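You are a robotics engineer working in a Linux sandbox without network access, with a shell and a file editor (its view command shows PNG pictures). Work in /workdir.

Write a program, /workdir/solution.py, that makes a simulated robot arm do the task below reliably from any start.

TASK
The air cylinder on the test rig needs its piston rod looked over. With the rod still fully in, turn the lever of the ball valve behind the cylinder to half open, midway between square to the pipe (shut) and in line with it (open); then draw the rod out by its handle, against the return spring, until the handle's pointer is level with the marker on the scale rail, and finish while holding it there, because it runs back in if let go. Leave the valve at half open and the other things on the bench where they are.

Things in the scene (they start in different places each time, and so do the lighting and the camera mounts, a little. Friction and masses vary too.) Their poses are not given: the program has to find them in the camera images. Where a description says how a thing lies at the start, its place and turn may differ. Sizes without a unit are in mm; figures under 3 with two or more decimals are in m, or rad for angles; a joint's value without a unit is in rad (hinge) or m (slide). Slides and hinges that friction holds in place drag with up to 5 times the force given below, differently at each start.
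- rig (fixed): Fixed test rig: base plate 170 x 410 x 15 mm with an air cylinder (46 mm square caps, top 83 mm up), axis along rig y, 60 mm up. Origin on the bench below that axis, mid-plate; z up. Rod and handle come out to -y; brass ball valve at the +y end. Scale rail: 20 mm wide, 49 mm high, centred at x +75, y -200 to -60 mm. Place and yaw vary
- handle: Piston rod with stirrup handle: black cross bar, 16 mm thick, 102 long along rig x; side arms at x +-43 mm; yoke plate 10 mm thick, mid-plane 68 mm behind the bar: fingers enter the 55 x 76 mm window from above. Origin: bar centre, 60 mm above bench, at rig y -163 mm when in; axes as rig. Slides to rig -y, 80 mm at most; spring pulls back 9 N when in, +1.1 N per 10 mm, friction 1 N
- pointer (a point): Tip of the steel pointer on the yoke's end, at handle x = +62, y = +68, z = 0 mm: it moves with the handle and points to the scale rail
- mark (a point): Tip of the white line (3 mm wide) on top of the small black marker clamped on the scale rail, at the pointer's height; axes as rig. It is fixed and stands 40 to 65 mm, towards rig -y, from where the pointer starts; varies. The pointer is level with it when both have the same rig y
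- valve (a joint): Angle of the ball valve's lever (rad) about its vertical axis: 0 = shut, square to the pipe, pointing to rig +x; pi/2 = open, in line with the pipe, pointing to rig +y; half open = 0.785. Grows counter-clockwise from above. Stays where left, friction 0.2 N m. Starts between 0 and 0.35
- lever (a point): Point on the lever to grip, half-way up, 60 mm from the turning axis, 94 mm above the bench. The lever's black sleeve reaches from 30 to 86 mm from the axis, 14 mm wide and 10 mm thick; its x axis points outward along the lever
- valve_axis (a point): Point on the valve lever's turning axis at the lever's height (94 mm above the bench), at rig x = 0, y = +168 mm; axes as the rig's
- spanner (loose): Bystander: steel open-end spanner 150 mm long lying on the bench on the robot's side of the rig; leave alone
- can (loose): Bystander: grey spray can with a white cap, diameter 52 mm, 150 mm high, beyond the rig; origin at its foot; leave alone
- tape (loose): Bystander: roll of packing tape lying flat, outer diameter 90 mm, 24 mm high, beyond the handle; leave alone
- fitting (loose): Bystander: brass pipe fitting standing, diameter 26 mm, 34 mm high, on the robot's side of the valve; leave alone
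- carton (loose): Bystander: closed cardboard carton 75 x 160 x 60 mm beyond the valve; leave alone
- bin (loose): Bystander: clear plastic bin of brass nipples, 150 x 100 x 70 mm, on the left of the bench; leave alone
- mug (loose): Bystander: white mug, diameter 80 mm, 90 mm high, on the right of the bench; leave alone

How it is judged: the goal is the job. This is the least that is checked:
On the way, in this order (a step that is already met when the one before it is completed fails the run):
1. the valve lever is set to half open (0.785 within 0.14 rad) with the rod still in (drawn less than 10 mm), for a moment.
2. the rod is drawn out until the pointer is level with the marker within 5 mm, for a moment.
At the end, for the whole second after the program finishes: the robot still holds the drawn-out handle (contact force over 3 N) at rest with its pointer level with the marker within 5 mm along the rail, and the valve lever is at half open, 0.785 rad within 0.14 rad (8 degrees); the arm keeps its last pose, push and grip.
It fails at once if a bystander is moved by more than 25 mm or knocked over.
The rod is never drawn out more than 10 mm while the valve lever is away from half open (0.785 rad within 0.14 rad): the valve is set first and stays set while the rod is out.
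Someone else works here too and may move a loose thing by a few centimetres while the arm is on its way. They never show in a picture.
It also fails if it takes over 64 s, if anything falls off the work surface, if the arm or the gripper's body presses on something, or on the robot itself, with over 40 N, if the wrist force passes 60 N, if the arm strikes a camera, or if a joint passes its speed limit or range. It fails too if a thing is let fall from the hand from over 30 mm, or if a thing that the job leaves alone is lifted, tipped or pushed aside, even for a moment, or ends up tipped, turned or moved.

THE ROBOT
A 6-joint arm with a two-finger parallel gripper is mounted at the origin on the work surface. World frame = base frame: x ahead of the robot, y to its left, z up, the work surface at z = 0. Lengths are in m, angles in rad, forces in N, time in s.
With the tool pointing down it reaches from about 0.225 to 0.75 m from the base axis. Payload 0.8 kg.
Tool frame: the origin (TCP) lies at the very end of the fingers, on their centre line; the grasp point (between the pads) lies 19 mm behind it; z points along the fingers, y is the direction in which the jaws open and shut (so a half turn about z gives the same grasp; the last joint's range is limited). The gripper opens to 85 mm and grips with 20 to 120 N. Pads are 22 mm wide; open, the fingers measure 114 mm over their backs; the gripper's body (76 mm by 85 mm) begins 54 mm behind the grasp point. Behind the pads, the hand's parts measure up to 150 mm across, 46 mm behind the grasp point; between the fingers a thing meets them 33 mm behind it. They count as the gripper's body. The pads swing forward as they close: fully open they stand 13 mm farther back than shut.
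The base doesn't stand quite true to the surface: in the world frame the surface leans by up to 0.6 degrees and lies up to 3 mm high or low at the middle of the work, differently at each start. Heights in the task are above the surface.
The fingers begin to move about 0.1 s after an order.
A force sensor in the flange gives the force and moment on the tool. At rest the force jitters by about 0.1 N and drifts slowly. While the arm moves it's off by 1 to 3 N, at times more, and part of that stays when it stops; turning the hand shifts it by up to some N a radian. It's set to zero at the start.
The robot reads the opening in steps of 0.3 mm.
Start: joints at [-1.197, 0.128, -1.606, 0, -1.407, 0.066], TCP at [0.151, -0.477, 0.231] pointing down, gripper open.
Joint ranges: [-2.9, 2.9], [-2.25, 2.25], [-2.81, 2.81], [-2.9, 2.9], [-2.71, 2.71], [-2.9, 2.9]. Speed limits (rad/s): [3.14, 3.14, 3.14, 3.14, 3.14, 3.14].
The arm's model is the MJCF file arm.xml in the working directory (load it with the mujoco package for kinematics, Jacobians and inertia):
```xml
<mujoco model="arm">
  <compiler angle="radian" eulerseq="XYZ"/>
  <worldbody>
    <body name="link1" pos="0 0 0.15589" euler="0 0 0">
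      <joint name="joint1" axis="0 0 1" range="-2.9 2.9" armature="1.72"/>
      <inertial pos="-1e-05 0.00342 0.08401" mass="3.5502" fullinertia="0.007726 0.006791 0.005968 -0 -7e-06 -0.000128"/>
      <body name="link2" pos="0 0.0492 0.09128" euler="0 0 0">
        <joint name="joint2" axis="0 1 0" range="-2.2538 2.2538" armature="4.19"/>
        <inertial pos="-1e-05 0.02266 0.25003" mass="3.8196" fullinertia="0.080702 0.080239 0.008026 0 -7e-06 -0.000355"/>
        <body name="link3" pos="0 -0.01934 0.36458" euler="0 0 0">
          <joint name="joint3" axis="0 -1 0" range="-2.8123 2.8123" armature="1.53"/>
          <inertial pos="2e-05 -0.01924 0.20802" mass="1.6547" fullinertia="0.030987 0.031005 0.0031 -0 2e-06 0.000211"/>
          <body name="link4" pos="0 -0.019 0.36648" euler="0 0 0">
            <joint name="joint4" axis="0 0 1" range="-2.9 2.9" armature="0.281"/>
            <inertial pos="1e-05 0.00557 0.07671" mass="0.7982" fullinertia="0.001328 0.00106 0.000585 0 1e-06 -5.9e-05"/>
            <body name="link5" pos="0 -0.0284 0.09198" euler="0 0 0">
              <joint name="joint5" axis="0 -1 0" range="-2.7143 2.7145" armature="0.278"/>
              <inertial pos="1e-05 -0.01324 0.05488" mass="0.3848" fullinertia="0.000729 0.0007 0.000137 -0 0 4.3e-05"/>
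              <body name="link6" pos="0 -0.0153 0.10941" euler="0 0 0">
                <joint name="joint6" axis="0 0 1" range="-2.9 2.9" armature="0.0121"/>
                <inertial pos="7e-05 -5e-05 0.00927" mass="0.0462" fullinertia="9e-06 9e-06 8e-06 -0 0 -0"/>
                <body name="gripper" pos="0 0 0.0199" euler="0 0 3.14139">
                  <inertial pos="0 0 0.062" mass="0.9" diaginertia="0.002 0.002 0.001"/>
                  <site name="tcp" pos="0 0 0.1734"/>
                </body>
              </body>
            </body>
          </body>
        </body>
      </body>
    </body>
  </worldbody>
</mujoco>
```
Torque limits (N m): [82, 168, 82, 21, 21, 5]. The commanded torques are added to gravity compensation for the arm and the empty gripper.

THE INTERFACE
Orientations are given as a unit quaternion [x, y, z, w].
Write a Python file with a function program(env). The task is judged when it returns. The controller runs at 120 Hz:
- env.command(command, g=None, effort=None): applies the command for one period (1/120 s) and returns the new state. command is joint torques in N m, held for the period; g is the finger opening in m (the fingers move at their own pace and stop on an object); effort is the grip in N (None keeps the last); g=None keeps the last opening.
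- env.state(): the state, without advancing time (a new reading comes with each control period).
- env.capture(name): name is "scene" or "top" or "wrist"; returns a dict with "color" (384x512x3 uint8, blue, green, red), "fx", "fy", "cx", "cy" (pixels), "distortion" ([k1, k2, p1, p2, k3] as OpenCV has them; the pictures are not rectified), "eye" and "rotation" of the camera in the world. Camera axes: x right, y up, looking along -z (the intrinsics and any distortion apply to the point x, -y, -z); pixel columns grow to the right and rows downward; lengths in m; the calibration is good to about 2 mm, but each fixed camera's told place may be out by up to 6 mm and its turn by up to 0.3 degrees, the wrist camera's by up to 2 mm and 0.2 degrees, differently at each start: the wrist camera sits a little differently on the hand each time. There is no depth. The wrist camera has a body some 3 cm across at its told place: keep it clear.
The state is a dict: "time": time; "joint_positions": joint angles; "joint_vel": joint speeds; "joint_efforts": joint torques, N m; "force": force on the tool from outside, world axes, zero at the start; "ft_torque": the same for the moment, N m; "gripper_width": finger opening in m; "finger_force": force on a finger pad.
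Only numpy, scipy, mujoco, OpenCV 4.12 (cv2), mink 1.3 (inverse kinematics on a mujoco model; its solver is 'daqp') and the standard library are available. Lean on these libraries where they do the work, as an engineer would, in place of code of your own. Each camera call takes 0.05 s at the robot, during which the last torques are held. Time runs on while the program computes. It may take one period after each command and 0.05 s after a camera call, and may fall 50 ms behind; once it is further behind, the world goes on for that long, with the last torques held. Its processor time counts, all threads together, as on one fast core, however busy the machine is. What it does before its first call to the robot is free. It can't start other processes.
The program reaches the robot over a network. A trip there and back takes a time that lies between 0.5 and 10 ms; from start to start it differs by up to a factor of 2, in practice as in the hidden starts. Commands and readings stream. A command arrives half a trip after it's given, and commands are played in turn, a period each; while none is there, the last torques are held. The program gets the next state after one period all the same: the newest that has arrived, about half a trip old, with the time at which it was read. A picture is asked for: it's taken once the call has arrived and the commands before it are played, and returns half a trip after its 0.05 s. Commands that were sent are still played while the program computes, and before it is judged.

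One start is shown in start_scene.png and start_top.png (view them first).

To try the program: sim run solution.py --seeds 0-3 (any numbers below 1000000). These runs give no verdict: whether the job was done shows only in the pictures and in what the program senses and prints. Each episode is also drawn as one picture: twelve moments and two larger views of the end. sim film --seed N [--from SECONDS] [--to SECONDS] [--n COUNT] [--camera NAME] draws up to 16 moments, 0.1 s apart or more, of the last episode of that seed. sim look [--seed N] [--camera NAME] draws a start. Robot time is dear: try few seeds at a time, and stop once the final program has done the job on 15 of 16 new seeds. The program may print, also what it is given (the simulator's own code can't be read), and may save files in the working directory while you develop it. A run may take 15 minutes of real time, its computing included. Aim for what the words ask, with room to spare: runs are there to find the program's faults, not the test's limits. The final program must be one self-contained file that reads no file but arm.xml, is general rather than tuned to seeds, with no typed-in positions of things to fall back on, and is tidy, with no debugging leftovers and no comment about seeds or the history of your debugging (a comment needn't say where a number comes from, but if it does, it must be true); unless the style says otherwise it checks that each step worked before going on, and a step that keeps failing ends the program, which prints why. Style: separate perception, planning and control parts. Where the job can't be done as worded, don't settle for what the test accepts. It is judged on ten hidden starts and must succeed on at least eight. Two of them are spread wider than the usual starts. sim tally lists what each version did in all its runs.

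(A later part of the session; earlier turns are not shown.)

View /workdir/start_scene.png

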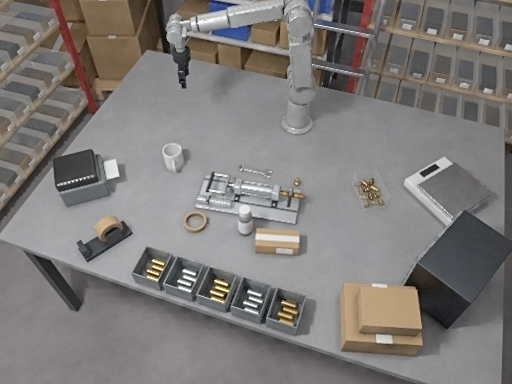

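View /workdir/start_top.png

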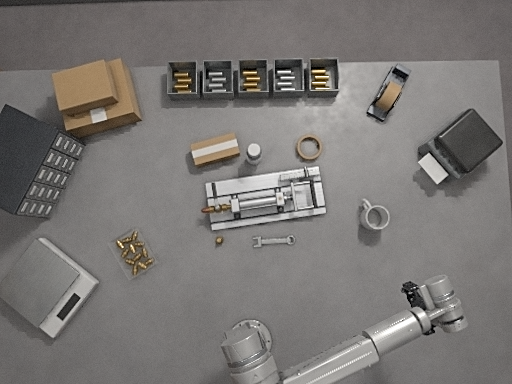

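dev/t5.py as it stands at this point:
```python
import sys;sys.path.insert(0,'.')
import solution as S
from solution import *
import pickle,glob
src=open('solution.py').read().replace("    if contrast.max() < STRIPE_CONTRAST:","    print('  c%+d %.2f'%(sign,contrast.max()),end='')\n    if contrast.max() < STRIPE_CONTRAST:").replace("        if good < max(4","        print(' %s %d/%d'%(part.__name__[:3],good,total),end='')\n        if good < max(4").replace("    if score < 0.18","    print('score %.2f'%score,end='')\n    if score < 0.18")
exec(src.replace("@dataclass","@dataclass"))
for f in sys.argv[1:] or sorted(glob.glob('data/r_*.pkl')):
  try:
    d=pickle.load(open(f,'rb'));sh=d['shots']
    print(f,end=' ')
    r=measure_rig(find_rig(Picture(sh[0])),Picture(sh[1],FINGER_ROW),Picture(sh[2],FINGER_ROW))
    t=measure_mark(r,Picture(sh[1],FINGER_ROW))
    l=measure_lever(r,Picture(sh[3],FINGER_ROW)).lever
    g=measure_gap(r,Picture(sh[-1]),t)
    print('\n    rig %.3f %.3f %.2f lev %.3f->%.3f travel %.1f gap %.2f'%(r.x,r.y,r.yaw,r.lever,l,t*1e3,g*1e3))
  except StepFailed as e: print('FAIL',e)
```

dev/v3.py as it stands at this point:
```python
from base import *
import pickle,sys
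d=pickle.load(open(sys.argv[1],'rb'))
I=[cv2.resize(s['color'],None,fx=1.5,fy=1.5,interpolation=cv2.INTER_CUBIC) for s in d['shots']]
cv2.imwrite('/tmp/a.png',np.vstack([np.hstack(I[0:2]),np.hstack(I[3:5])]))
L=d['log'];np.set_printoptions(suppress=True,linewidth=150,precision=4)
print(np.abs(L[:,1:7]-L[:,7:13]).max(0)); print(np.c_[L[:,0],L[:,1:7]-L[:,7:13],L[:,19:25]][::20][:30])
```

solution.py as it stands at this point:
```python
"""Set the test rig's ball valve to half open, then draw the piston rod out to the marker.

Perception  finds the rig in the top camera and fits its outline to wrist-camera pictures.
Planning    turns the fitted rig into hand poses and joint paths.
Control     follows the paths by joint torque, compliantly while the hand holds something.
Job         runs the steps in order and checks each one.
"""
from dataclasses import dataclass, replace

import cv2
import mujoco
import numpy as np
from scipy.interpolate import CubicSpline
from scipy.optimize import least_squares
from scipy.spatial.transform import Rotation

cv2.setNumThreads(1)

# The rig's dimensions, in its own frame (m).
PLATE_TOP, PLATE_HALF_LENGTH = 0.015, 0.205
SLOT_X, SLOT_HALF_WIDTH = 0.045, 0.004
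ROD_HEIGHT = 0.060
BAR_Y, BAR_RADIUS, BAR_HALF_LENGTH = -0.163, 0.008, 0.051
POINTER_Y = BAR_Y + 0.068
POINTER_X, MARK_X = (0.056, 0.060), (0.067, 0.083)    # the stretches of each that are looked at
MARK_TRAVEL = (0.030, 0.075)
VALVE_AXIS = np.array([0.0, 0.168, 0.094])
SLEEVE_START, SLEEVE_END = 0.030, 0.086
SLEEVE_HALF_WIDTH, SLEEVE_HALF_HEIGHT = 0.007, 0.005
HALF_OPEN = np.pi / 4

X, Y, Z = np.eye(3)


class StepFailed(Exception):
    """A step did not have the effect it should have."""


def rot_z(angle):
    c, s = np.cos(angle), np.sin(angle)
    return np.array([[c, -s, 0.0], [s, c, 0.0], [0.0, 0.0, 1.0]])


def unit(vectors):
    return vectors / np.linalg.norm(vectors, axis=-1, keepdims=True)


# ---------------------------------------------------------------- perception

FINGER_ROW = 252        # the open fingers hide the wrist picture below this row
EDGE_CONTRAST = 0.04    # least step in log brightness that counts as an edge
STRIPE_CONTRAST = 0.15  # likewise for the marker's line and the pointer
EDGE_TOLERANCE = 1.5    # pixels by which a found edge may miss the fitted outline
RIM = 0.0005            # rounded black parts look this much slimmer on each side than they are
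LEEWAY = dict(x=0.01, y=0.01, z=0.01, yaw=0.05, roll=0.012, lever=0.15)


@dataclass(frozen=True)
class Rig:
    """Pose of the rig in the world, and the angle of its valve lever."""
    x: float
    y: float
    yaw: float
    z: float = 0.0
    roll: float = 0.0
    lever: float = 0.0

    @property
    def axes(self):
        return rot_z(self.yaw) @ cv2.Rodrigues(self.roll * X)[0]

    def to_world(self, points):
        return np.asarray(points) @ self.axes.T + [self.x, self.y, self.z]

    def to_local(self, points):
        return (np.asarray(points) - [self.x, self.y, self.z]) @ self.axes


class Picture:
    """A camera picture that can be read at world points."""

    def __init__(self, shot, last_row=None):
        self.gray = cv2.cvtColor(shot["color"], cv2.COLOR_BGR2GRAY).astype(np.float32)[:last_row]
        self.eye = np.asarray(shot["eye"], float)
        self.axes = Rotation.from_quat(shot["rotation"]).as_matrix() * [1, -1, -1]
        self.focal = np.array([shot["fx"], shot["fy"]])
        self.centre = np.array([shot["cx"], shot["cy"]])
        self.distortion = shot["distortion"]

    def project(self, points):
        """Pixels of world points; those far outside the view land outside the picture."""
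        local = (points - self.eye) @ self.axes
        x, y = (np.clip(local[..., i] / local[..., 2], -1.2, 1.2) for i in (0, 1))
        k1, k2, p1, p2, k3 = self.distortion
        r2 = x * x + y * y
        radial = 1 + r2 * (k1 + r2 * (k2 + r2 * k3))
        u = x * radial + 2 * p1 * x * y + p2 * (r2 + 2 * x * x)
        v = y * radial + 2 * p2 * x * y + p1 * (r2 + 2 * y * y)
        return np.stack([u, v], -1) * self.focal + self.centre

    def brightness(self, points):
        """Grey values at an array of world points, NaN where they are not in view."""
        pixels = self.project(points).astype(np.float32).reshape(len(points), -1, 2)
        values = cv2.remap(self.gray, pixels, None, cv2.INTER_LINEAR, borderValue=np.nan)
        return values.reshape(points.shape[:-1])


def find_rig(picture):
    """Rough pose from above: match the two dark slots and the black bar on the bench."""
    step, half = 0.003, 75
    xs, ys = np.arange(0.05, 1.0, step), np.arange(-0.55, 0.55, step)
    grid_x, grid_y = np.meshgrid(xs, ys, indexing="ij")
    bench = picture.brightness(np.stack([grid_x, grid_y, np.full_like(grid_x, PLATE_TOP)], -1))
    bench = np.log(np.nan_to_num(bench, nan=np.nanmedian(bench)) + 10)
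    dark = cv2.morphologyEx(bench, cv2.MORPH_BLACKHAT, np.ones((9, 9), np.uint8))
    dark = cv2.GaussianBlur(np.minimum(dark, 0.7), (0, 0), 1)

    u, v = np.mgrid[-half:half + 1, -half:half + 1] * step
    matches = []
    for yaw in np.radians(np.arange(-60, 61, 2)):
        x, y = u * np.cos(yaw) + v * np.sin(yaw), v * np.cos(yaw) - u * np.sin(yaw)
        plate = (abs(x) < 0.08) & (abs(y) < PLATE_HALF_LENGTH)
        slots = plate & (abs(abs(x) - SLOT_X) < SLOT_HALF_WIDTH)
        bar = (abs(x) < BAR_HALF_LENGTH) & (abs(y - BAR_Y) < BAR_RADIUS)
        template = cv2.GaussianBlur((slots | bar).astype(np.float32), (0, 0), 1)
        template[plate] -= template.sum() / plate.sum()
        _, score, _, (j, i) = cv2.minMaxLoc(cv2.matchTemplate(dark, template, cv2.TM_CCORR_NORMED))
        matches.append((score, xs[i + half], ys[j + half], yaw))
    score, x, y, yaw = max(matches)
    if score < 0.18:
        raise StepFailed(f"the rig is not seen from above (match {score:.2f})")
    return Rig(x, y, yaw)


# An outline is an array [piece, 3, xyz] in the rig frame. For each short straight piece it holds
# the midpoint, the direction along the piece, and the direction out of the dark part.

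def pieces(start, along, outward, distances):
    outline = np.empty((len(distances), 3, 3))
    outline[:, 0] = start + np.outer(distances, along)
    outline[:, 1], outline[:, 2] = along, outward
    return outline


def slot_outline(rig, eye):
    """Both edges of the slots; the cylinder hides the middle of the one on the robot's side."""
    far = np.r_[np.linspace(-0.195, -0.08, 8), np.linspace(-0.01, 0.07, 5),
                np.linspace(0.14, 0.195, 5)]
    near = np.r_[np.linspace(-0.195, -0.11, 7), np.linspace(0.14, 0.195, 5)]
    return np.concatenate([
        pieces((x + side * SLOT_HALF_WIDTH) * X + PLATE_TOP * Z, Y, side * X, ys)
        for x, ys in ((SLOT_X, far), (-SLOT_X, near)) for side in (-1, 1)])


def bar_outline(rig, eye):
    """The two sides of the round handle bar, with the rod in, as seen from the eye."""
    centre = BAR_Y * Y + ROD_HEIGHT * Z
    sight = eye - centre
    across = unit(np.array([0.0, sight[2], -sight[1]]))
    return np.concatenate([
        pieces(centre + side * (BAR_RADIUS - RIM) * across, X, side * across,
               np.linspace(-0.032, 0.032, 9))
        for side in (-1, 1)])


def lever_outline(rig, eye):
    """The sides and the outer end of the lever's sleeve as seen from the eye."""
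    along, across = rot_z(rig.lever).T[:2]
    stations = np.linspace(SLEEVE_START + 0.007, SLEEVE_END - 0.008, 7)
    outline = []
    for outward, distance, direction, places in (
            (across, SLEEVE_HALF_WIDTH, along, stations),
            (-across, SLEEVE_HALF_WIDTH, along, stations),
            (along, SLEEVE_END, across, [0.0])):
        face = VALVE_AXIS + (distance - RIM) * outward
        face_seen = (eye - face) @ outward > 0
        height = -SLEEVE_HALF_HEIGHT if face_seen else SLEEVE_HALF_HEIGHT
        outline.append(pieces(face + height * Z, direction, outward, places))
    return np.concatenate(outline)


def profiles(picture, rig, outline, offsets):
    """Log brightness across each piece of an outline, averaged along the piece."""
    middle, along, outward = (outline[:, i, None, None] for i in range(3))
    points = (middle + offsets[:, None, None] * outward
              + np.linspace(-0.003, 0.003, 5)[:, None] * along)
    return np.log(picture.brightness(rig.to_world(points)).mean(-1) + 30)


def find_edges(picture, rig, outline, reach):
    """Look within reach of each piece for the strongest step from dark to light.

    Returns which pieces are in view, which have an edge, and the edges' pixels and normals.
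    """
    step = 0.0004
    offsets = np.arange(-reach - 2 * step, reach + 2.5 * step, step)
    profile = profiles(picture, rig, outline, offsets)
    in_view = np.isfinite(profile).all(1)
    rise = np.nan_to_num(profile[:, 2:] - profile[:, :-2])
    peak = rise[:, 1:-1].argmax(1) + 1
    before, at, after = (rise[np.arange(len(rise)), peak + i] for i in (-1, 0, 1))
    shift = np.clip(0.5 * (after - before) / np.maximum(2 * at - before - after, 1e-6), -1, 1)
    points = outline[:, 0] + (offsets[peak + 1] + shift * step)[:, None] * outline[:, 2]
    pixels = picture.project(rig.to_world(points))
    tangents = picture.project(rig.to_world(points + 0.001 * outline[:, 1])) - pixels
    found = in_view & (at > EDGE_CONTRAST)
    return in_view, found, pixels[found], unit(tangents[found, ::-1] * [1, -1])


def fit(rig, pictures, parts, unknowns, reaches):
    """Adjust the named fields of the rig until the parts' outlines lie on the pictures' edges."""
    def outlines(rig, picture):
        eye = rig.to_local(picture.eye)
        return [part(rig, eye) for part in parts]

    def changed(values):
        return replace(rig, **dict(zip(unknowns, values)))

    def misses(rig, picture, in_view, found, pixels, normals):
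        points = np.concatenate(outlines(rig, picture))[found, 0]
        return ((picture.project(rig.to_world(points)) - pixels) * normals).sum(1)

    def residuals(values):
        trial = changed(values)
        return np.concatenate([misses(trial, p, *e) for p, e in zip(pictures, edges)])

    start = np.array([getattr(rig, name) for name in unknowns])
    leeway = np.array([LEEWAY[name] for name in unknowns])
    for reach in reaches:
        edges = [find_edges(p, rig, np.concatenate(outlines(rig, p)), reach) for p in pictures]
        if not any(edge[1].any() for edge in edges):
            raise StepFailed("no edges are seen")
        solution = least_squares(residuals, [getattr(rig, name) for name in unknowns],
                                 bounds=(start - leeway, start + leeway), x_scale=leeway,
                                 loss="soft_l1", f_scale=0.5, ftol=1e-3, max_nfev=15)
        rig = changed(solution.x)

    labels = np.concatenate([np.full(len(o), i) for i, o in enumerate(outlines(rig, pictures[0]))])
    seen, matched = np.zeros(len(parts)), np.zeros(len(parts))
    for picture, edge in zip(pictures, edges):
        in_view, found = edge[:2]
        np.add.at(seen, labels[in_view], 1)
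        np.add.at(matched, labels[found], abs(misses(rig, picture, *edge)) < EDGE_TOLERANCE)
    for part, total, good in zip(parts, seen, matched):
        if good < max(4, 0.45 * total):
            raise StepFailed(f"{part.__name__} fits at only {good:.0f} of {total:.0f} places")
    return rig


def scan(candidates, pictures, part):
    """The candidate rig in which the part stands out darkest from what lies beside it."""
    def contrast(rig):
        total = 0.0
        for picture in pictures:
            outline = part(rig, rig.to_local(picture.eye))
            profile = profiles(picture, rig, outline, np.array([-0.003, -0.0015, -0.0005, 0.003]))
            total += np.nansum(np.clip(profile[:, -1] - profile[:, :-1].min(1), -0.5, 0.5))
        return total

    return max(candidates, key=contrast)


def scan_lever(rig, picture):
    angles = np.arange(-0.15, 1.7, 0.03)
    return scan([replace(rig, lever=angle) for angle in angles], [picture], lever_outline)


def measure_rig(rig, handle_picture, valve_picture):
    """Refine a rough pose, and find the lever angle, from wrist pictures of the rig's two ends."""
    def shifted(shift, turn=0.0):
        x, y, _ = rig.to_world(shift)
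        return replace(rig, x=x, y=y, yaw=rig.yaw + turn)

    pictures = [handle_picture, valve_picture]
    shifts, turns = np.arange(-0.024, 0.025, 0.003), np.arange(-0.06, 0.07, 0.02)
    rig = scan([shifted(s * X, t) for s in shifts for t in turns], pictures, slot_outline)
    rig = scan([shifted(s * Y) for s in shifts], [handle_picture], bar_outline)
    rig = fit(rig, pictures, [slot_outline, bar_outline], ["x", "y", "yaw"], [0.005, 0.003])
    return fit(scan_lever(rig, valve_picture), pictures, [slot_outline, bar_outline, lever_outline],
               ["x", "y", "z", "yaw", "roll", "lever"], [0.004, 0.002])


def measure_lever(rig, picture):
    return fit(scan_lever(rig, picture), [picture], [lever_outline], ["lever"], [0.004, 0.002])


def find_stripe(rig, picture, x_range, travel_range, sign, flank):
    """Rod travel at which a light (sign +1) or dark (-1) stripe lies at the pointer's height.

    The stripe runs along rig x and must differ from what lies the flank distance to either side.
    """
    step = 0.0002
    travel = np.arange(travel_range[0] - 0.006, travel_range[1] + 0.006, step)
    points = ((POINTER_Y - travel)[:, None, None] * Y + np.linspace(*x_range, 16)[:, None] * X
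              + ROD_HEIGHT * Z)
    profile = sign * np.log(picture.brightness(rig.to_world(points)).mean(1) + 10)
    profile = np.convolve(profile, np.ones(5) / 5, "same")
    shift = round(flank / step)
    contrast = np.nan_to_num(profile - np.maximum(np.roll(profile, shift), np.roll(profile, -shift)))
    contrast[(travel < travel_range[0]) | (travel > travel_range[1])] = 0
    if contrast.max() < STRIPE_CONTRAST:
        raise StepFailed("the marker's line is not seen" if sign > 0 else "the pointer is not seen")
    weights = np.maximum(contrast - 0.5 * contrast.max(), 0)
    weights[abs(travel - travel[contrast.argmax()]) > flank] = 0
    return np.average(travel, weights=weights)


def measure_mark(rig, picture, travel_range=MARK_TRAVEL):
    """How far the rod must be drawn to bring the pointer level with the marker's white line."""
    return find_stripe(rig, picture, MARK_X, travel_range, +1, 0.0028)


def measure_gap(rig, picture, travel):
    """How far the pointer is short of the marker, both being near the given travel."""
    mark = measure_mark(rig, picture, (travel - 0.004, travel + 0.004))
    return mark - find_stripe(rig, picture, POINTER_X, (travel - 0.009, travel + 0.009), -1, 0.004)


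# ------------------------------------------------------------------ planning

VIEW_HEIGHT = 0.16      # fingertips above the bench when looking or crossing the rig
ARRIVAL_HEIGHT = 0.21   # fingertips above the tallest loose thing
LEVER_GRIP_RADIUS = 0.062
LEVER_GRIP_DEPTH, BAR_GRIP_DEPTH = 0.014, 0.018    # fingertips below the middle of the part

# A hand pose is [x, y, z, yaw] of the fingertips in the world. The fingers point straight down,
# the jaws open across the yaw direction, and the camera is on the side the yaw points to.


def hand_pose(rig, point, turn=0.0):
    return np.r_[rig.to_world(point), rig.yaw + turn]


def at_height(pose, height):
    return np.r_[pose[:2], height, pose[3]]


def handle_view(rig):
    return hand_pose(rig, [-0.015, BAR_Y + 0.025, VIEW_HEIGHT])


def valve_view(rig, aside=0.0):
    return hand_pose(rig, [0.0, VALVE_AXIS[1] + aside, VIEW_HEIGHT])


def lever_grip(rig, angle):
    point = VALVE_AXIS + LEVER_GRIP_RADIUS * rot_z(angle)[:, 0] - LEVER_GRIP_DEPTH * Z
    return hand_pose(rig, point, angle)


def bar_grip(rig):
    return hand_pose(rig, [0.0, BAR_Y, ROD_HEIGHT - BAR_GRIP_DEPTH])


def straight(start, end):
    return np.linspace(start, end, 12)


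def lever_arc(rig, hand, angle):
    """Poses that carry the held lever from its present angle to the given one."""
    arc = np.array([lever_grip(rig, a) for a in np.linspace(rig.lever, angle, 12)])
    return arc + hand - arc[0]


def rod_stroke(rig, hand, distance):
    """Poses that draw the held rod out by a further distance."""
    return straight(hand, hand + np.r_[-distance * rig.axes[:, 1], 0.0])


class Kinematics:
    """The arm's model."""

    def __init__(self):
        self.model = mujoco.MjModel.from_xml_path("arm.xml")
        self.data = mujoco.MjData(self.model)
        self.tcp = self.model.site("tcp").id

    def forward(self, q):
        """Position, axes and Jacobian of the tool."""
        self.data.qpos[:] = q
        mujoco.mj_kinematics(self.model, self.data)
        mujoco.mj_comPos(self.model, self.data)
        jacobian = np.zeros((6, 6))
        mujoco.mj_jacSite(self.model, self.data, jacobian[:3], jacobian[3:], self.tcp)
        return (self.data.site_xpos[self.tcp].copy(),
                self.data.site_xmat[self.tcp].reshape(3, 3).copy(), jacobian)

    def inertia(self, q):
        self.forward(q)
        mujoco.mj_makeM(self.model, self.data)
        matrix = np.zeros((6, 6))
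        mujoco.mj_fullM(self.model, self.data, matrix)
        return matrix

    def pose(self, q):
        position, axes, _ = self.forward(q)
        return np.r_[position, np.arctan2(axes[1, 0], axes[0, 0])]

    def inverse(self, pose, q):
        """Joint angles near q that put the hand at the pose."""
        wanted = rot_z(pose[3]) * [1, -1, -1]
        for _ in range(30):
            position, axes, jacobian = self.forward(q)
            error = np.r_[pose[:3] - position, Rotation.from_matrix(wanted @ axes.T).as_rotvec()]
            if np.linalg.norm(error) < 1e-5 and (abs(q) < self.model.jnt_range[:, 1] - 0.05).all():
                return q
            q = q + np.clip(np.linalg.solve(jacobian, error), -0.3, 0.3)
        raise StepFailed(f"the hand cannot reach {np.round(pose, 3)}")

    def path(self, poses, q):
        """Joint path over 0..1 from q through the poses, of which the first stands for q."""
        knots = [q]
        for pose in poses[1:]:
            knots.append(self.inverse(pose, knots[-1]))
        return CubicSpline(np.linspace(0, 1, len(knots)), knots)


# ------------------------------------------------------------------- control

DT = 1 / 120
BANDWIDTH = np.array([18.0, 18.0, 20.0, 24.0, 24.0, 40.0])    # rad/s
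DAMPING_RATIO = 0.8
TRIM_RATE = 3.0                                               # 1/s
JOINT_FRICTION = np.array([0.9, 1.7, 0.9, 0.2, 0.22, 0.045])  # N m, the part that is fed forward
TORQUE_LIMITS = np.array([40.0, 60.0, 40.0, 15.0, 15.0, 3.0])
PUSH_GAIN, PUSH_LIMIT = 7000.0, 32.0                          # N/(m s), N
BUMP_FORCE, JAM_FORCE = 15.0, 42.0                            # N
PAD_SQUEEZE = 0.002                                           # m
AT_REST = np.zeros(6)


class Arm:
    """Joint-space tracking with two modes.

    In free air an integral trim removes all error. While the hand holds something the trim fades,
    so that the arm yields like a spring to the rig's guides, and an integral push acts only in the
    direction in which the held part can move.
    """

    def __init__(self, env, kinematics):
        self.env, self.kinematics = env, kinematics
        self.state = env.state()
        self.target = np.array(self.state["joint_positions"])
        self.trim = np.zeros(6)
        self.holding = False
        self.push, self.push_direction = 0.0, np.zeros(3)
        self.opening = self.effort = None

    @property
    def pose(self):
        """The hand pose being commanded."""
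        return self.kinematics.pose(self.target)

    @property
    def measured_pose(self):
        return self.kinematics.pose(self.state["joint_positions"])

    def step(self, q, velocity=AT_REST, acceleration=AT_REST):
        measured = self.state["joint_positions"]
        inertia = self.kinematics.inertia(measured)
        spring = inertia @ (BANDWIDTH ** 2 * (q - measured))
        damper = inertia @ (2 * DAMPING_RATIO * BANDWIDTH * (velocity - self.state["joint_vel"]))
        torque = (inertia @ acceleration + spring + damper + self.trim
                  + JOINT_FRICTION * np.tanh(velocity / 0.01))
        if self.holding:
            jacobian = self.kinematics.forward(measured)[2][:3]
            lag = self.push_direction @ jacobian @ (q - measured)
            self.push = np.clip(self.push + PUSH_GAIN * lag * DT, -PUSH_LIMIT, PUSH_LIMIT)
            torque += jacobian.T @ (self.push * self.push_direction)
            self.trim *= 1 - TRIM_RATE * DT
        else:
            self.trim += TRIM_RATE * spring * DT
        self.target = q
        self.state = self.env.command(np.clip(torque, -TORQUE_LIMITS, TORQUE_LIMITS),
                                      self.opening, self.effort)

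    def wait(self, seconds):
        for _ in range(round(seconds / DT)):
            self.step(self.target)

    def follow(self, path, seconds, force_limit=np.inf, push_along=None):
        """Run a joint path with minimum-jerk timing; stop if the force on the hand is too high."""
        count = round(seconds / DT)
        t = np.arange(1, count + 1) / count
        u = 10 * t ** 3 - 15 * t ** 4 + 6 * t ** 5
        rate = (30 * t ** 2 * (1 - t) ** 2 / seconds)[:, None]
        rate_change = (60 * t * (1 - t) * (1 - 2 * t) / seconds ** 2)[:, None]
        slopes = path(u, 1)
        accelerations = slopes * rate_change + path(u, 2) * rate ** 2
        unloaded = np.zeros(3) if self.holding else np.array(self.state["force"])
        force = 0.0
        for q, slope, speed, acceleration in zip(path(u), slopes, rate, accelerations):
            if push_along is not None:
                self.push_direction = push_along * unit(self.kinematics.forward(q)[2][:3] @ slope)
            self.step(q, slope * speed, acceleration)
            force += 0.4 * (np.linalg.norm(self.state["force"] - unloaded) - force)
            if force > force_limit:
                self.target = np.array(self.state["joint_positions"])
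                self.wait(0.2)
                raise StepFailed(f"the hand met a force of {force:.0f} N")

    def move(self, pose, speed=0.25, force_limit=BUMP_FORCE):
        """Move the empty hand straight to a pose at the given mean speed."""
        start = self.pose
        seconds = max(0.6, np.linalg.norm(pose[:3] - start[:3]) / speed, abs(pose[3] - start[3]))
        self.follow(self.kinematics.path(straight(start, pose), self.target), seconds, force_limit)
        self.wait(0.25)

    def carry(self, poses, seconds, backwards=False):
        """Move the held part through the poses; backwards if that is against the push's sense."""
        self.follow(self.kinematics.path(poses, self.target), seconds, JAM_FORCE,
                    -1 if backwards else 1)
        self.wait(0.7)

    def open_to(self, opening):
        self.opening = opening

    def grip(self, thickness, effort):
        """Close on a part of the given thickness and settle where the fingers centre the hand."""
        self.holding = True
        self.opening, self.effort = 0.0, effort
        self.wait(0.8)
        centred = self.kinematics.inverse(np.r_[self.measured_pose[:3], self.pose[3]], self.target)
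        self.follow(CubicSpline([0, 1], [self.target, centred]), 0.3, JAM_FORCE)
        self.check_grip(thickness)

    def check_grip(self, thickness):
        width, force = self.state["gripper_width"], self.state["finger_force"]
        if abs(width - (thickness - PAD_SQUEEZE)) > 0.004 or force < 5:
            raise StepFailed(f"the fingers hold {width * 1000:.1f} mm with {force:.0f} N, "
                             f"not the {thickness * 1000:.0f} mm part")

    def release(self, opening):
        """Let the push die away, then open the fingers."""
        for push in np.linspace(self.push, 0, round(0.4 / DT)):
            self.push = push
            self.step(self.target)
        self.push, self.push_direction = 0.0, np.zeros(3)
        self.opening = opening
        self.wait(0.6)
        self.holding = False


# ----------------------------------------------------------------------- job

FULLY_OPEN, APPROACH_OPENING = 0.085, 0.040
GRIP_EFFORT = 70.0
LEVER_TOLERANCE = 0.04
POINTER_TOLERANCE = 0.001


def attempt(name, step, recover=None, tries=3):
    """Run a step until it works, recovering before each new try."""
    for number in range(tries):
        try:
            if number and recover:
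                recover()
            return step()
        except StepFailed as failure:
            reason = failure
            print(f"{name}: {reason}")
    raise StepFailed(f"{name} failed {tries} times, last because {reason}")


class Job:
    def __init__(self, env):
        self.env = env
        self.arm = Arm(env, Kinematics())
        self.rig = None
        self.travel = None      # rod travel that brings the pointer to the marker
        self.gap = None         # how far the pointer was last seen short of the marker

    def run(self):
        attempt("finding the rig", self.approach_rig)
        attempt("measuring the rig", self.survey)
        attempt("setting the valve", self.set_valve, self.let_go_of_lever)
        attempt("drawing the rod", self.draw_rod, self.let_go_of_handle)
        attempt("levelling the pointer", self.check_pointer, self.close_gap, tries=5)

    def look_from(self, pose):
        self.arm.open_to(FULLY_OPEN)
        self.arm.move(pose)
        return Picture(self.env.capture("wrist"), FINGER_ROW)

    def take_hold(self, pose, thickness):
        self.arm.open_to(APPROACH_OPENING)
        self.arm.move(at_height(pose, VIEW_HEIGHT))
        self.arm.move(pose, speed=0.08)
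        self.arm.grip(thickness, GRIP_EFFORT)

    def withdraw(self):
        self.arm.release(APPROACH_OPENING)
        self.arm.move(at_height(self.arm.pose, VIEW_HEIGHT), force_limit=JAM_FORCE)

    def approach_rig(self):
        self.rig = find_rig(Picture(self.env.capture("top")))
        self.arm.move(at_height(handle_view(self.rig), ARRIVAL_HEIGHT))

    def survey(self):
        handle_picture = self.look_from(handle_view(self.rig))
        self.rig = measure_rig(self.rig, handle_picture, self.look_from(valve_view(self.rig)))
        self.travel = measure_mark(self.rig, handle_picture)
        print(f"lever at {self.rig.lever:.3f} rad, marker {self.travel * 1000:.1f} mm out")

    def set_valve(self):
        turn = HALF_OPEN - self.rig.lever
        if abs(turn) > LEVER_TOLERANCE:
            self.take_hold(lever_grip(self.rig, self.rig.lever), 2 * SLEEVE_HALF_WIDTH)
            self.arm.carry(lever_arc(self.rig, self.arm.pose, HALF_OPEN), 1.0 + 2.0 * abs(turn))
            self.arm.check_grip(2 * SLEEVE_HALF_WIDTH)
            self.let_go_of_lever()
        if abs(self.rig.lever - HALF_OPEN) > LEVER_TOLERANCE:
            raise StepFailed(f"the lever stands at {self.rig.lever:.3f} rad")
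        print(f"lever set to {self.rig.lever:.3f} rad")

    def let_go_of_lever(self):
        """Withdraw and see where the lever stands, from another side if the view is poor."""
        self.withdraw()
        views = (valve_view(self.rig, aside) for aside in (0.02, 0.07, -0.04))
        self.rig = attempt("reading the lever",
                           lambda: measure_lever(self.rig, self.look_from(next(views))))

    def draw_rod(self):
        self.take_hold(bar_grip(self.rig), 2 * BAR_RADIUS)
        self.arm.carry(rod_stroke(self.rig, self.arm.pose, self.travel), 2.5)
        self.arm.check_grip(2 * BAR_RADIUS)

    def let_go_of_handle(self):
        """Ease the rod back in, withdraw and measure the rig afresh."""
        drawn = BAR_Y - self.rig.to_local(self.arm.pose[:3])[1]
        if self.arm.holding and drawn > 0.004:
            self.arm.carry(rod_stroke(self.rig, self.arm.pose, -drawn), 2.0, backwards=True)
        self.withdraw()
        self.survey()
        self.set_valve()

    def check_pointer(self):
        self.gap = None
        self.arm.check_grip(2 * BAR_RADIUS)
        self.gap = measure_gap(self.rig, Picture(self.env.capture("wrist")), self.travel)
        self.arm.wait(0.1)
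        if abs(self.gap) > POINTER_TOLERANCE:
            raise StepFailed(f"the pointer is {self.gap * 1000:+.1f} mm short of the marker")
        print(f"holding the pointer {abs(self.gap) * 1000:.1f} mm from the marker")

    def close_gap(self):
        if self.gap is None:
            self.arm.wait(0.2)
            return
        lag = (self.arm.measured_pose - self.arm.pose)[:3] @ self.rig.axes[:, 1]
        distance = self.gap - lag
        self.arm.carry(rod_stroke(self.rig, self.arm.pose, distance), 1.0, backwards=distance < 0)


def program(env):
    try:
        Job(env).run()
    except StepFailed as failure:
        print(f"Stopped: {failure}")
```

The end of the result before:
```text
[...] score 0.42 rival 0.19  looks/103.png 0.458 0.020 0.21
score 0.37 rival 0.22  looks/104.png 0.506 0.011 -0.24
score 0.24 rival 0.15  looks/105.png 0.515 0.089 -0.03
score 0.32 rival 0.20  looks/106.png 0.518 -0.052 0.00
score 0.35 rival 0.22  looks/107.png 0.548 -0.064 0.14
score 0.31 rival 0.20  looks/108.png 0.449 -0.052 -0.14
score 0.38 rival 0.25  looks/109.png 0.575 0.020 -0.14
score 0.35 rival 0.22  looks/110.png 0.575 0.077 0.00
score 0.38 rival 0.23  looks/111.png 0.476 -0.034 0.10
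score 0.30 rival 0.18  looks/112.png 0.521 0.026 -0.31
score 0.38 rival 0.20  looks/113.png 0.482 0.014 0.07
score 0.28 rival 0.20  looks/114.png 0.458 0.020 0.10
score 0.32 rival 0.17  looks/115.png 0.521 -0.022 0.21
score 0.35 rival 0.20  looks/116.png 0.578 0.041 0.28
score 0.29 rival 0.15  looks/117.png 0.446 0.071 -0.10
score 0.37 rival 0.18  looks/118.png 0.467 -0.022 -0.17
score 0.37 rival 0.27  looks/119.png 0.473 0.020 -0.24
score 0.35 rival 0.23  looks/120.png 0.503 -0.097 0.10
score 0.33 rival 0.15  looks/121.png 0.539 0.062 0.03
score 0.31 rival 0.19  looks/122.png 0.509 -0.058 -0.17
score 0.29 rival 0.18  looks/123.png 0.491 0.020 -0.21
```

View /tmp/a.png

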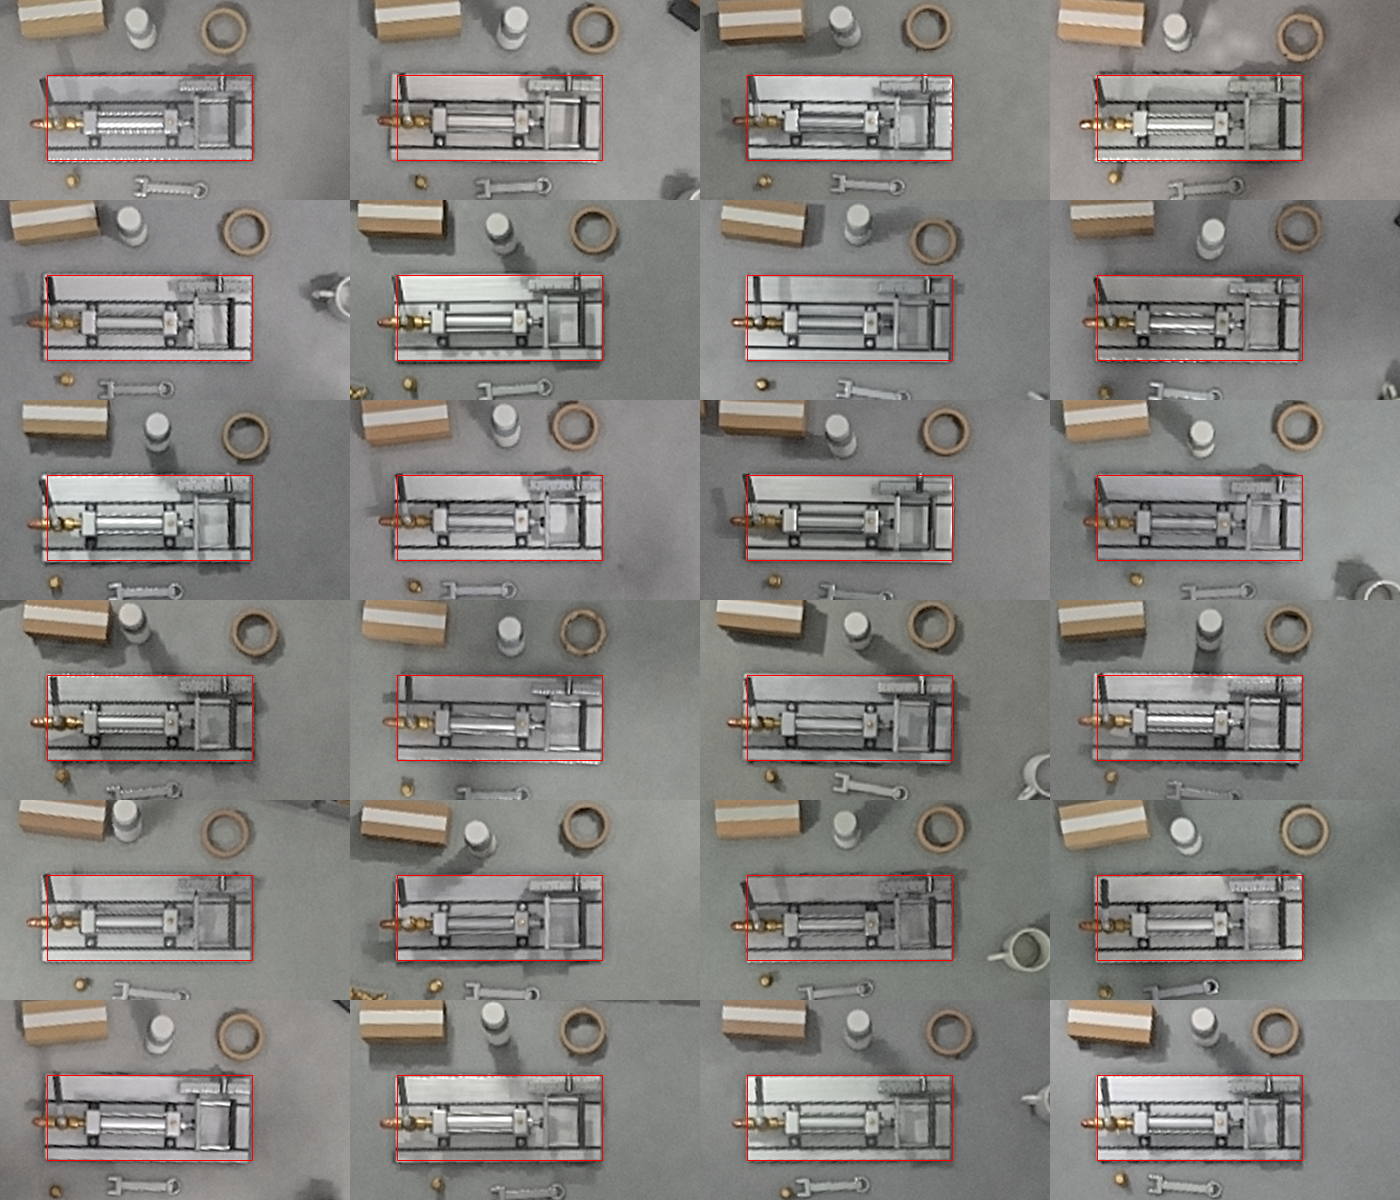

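```bash
cd /workdir; cat > dev/t7.py <<'E'
import sys;sys.path.insert(0,'.')
from solution import *
import pickle,glob
T=[]
for f in sys.argv[1:]:
    d=pickle.load(open(f,'rb'));d['rig'].pop('drawn',0);r=Rig(**d['rig']);sh=d['shots'][-1];p=Picture(sh);t=d['travel']
    A,B=np.meshgrid(np.arange(.078,.048,-.0001),t+np.arange(-.015,.015,.0001)[:300],indexing='ij')
    uv=p.project(r.to_world(np.stack([A,POINTER_Y-B,A*0+.06],-1))).astype('f4')
    im=cv2.remap(sh['color'],uv,None,cv2.INTER_CUBIC)
    m=measure_mark(r,p,(t-.004,t+.004));g=measure_gap(r,p,t)
    im[:140:3,int((m-t+.015)*1e4)]=(0,0,255);im[170::3,int((m-g-t+.015)*1e4)]=(0,255,0)
    im[::4,0]=255;cv2.putText(im,'%.1f'%(g*1e3),(5,20),0,.6,(0,0,255),2)
    T.append(im)
while len(T)%4: T.append(T[0]*0)
cv2.imwrite('/tmp/a.png',np.vstack([np.hstack(T[i:i+4]) for i in range(0,len(T),4)]))
E
python dev/t7.py data/r_*
```

View /tmp/a.png

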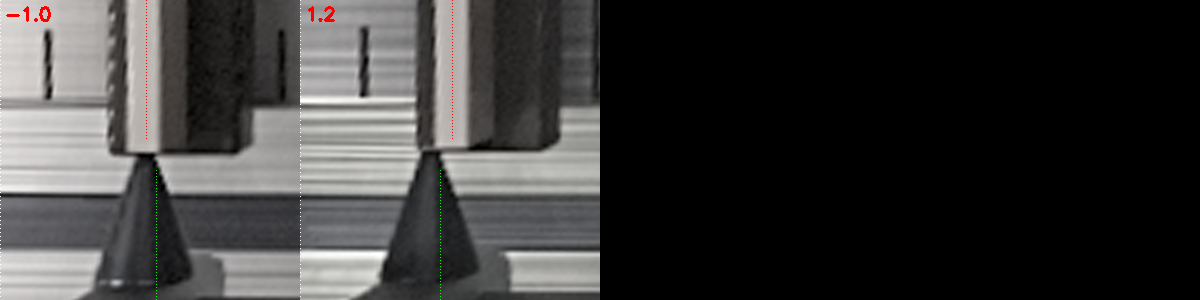

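```bash
cd /workdir; python - <<'E'
s=open('solution.py').read()
s=s.replace("(0.056, 0.060), (0.067, 0.083)    #","(0.058, 0.0605), (0.067, 0.083)   #")
s=s.replace('''    profile = sign * np.log(picture.brightness(rig.to_world(points)).mean(1) + 10)
    profile = np.convolve(profile, np.ones(5) / 5, "same")
''','''    profile = np.convolve(picture.brightness(rig.to_world(points)).mean(1), np.ones(5) / 5, "same")
    profile *= sign / np.nanmean(profile)
''')
s=s.replace("0.15  # likewise for the marker's line and the pointer","0.15  # least contrast of the marker's line and the pointer, share of the mean")
s=s.replace("-1, 0.004)","-1, 0.003)").replace("if score < 0.18","if score < 0.12")
s=s.replace('''    contrast = np.nan_to_num(profile - np.maximum(np.roll(profile, shift), np.roll(profile, -shift)))
''','''    beside = np.maximum(np.roll(profile, shift), np.roll(profile, -shift))
    contrast = np.nan_to_num(profile - beside)
''')
open('solution.py','w').write(s)
E
sed -i 's/score < 0.18/score < 0.12/g' dev/t5.py dev/t6.py; python dev/t5.py; rm data/r_*
cat solution.py dev/tail.py > dev/rec.py; sim run dev/rec.py --seeds 1,101,104,105,116 | grep -v drawn;python dev/t5.py; python dev/t7.py data/r_*
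```

View /tmp/a.png

```text
data/r_3531983.pkl score 0.33 slo 59/70 bar 18/18 slo 60/70 bar 18/18 lev 15/15  c+1 1.52 lev 12/15  c+1 1.13  c-1 0.78
    rig 0.521 -0.001 -0.25 lev 0.019->0.796 travel 46.8 gap -0.35
data/r_3570097.pkl score 0.39 slo 65/70 bar 18/18 slo 64/70 bar 18/18 lev 15/15  c+1 0.83 lev 13/15  c+1 1.18  c-1 0.69
    rig 0.541 0.046 0.27 lev 0.148->0.803 travel 54.1 gap 1.95
seed 1: ran (23.49 s, 0.27 s of it while the program computed)
  peaks (forces smoothed over 0.04 s; joint_speed as a share of its limit): {'wrist_N': 15.9, 'joint_speed': 0.57}
  printed:
    lever at 0.148 rad, marker 54.1 mm out
    lever set to 0.789 rad
    holding the pointer 0.4 mm from the marker
    data/r_3570097.pkl
seed 101: ran (23.11 s, 0.23 s of it while the program computed)
  peaks (forces smoothed over 0.04 s; joint_speed as a share of its limit): {'wrist_N': 14.48, 'joint_speed': 0.56}
  printed:
    lever at 0.136 rad, marker 41.6 mm out
    lever set to 0.792 rad
    holding the pointer 0.5 mm from the marker
    data/r_3451366.pkl
seed 104: ran (23.02 s, 0.23 s of it while the program computed)
  peaks (forces smoothed over 0.04 s; joint_speed as a share of its limit): {'wrist_N': 15.57, 'joint_speed': 0.59}
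  printed:
    lever at 0.145 rad, marker 46.4 mm out
    lever set to 0.780 rad
    holding the pointer 0.6 mm from the marker
    data/r_3849950.pkl
seed 105: ran (25.12 s, 0.23 s of it while the program computed)
  peaks (forces smoothed over 0.04 s; joint_speed as a share of its limit): {'wrist_N': 16.56, 'joint_speed': 0.59}
  printed:
    lever at 0.198 rad, marker 59.6 mm out
    lever set to 0.767 rad
    levelling the pointer: the pointer is -1.4 mm short of the marker
    holding the pointer 0.1 mm from the marker
    data/r_3572695.pkl
seed 116: ran (23.34 s, 0.23 s of it while the program computed)
  peaks (forces smoothed over 0.04 s; joint_speed as a share of its limit): {'wrist_N': 15.45, 'joint_speed': 0.57}
  printed:
    lever at 0.195 rad, marker 50.1 mm out
    lever set to 0.769 rad
    holding the pointer 0.7 mm from the marker
    data/r_3787558.pkl
5 run
data/r_3451366.pkl score 0.36 slo 62/70 bar 18/18 slo 65/70 bar 18/18 lev 15/15  c+1 0.84 lev 15/15  c+1 1.12  c-1 0.55
    rig 0.556 -0.114 0.05 lev 0.136->0.792 travel 41.6 gap -0.48
data/r_3570097.pkl score 0.39 slo 65/70 bar 18/18 slo 64/70 bar 18/18 lev 15/15  c+1 0.83 lev 15/15  c+1 1.18  c-1 0.67
    rig 0.541 0.046 0.27 lev 0.148->0.789 travel 54.1 gap -0.36
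data/r_3572695.pkl score 0.24 slo 63/70 bar 18/18 slo 63/70 bar 18/18 lev 15/15  c+1 1.03 lev 15/15  c+1 1.15  c-1 0.46
    rig 0.506 0.096 0.00 lev 0.198->0.767 travel 59.6 gap -0.07
data/r_3787558.pkl score 0.34 slo 66/70 bar 18/18 slo 64/70 bar 18/18 lev 15/15  c+1 1.21 lev 15/15  c+1 1.02  c-1 0.83
    rig 0.560 0.038 0.27 lev 0.195->0.769 travel 50.1 gap -0.74
data/r_3849950.pkl score 0.36 slo 66/70 bar 18/18 slo 66/70 bar 18/18 lev 15/15  c+1 0.92 lev 15/15  c+1 0.66  c-1 0.22
    rig 0.499 0.000 -0.23 lev 0.145->0.780 travel 46.4 gap -0.63
```

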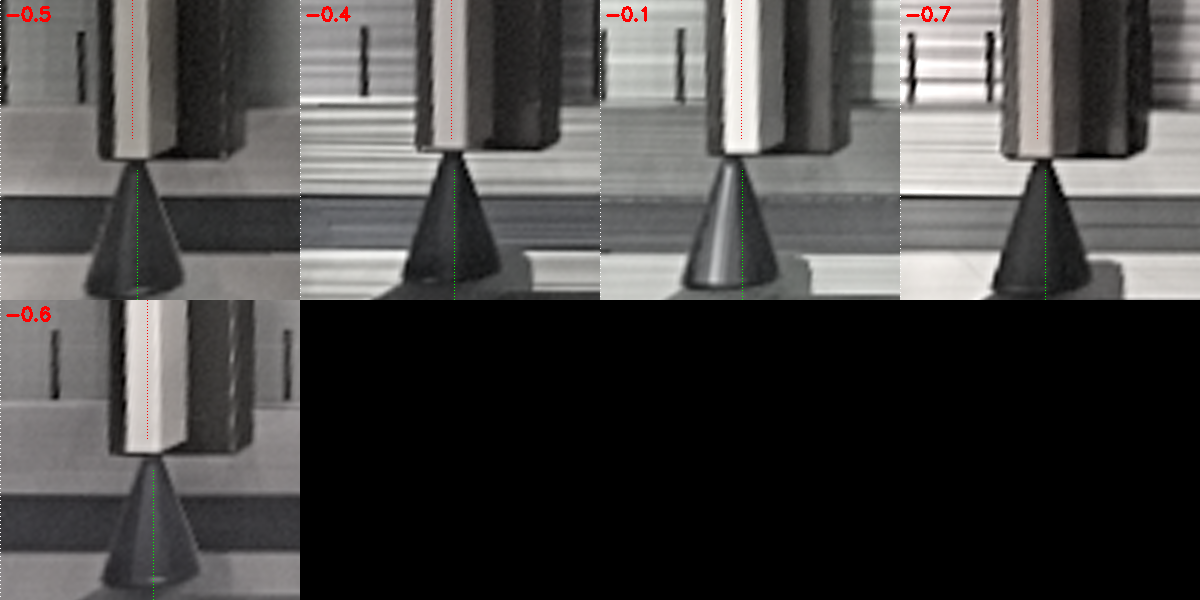

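```bash
cd /workdir; python - <<'E'
s=open('solution.py').read()
s=s.replace("from dataclasses import dataclass, replace\n","from dataclasses import dataclass, replace\nfrom itertools import cycle\n")
s=s.replace("(travel - 0.009, travel + 0.009)","(travel - 0.006, travel + 0.006)")
s=s.replace('''def handle_view(rig):
    return hand_pose(rig, [-0.015, BAR_Y + 0.025, VIEW_HEIGHT])''','''def handle_view(rig, aside=0.0):
    return hand_pose(rig, [-0.015, BAR_Y + 0.025 + aside, VIEW_HEIGHT])''')
s=s.replace("def valve_view(rig, aside=0.0)","def valve_view(rig, aside)")
s=s.replace('''POINTER_TOLERANCE = 0.001
''','''POINTER_TOLERANCE = 0.001
CORRECTION_LIMIT = 0.0035    # by which the camera may overrule the hand's own travel
''')
s=s.replace('''        self.gap = None         # how far the pointer was last seen short of the marker
''','''        self.gap = None         # how far the pointer was last seen short of the marker
        self.rod_in = None      # the hand's pose on the handle with the rod in
        self.survey_asides = cycle((0.0, -0.025, 0.025))
''')
s=s.replace('''        handle_picture = self.look_from(handle_view(self.rig))
        self.rig = measure_rig(self.rig, handle_picture, self.look_from(valve_view(self.rig)))
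''','''        """Measure rig, lever and marker, from slightly different places each time."""
        aside = next(self.survey_asides)
        handle_picture = self.look_from(handle_view(self.rig, aside))
        valve_picture = self.look_from(valve_view(self.rig, aside))
        self.rig = measure_rig(self.rig, handle_picture, valve_picture)
''')
a=s.index("    def draw_rod");b=s.index("def program(env)")
s=s[:a]+'''    def drawn_at(self, pose):
        """How far a hand at this pose has drawn the rod."""
        return (self.rod_in - pose)[:3] @ self.rig.axes[:, 1]

    def move_rod_to(self, drawn, seconds):
        distance = drawn - self.drawn_at(self.arm.pose)
        self.arm.carry(rod_stroke(self.rig, self.arm.pose, distance), seconds, distance < 0)

    def draw_rod(self):
        self.take_hold(bar_grip(self.rig), 2 * BAR_RADIUS)
        self.rod_in = self.arm.pose
        self.move_rod_to(self.travel, 2.5)
        self.arm.check_grip(2 * BAR_RADIUS)

    def let_go_of_handle(self):
        """Ease the rod back in, withdraw, and check the rig and the valve afresh."""
        if self.rod_in is not None:
            self.move_rod_to(0.0, 2.0)
            self.rod_in = None
        self.withdraw()
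        self.survey()
        self.set_valve()

    def check_pointer(self):
        self.gap = None
        self.arm.check_grip(2 * BAR_RADIUS)
        self.gap = measure_gap(self.rig, Picture(self.env.capture("wrist")), self.travel)
        self.arm.wait(0.1)
        report = f"the pointer is {abs(self.gap) * 1000:.1f} mm from the marker"
        if abs(self.gap) > POINTER_TOLERANCE:
            raise StepFailed(report)
        print(f"holding the handle; {report}")

    def close_gap(self):
        if self.gap is None:
            self.arm.wait(0.2)
            return
        drawn, self.gap = self.drawn_at(self.arm.measured_pose) + self.gap, None
        if abs(drawn - self.travel) > CORRECTION_LIMIT:
            raise StepFailed("the camera and the hand disagree on where the pointer is")
        self.move_rod_to(drawn, 1.0)


'''+s[b:]
open('solution.py','w').write(s)
E
python - <<'E'
import pickle,glob,numpy as np
for f in glob.glob('/workdir/data/r_*'):
    L=pickle.load(open(f,'rb'))['log'];free=L[:,19]>.035
    print('free-air max |F| %.1f'%np.linalg.norm(L[free,13:16],axis=1).max(),'max push %.1f'%abs(L[:,21]).max(), 'final F',np.linalg.norm(L[-1,13:16]).round(1))
E
cat > dev/fault.py <<'E'

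_n={'arc':0,'grip':0,'bar':0}
_arc=lever_arc
def lever_arc(rig,hand,angle):
    _n['arc']+=1
    return _arc(rig,hand,angle+(.2 if _n['arc']==1 else 0))
_bg=bar_grip
_cg=Arm.check_grip
def cg(self,t):
    if t==2*BAR_RADIUS:
        _n['grip']+=1
        if _n['grip']==2: raise StepFailed('injected')
    _cg(self,t)
Arm.check_grip=cg
_mv=Job.move_rod_to
def mv(self,d,s):
    _mv(self,d-(.003 if s==2.5 else 0),s)
Job.move_rod_to=mv
E
cat solution.py dev/fault.py > dev/faulty.py; sim run dev/faulty.py --seeds 7
```

```text
free-air max |F| 9.0 max push 16.1 final F 10.9
free-air max |F| 8.8 max push 18.1 final F 13.9
free-air max |F| 8.2 max push 17.1 final F 20.1
free-air max |F| 4.5 max push 16.9 final F 16.9
free-air max |F| 11.7 max push 17.5 final F 23.5
seed 7: ran (50.89 s, 0.21 s of it while the program computed)
  peaks (forces smoothed over 0.04 s; joint_speed as a share of its limit): {'wrist_N': 14.49, 'joint_speed': 0.6}
  printed:
    lever at 0.289 rad, marker 42.9 mm out
    setting the valve: the lever stands at 0.986 rad
    lever set to 0.798 rad
    drawing the rod: injected
    lever at 0.799 rad, marker 43.0 mm out
    lever set to 0.799 rad
    levelling the pointer: the pointer is 1.8 mm from the marker
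    holding the handle; the pointer is 0.1 mm from the marker
seed 7 drawn, picture: /workdir/pics/film_19_7.png
1 run
```

```bash
cd /workdir; python - <<'E'
import pickle,glob,numpy as np
np.set_printoptions(suppress=True,linewidth=200,precision=1)
for f in glob.glob('/workdir/data/r_*'):
    L=pickle.load(open(f,'rb'))['log'];print(np.linalg.norm(L[::60,13:16],axis=1))
E
```

View /workdir/pics/film_19_7.png

```text
[ 0.2  2.5  4.3  5.4  5.4  5.7  7.   6.3  5.1  6.   6.7  6.   5.4  5.6  8.4  7.1  9.8 12.5 15.4 16.1 16.4 17.4  9.6  8.1  7.1  7.2  7.7  4.9  4.8  4.3  5.6  6.1  6.3  5.9  5.6  7.2  6.6  6.2  8.4
 10.7 11.3 11.  10.7]
[ 0.2  1.3  1.7  5.   5.   5.8  6.   5.6  6.1  5.3  7.4  6.   5.7  5.8  6.   8.1  6.3  8.1  8.4 10.8 10.5 11.  10.6  7.5  7.4  7.4  7.7  5.   4.7  5.3  5.3  5.2  5.   5.1  5.4  5.6  6.1  5.7 11.2
 14.6 15.4 14.9 14.8 14.6 14.4 13.6 13.7]
[ 0.3  0.8  0.9  5.2  5.1  4.8  5.3  4.4  5.   5.3  6.3  5.8  5.9  5.7  6.2  7.8  7.4  3.7  4.   3.6  2.8  1.8  1.6  6.9  7.3  6.9  7.2  5.3  5.5  6.   4.7  5.8  5.   5.   5.4  5.7  5.3  7.  16.9
 18.7 20.2 20.5 20.  20.1]
[ 0.2  0.9  2.   2.6  1.3  0.9  1.9  1.8  3.5  3.   2.1  2.8  2.   2.5  3.9  2.5  4.8  8.1 10.9 12.4 12.4 12.9  2.1  3.6  3.6  3.   1.6  2.8  3.4  1.8  2.5  2.4  2.4  2.1  1.9  6.2  3.8 12.3 15.
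 16.3 17.1 16.8 16.9]
[ 0.1  1.1  3.2  7.1  9.1  8.9  8.1  8.   8.4  9.1  7.7  8.7 10.   9.3  8.5  9.6  8.5  6.   5.5  6.2  7.5  7.1  7.2  8.8 10.5 10.7 10.9  8.5  9.6  8.8  7.4  8.6  8.3  7.8  8.5  8.5  6.3  8.1 18.4
 21.1 22.8 23.6 23.4 23.5]
```

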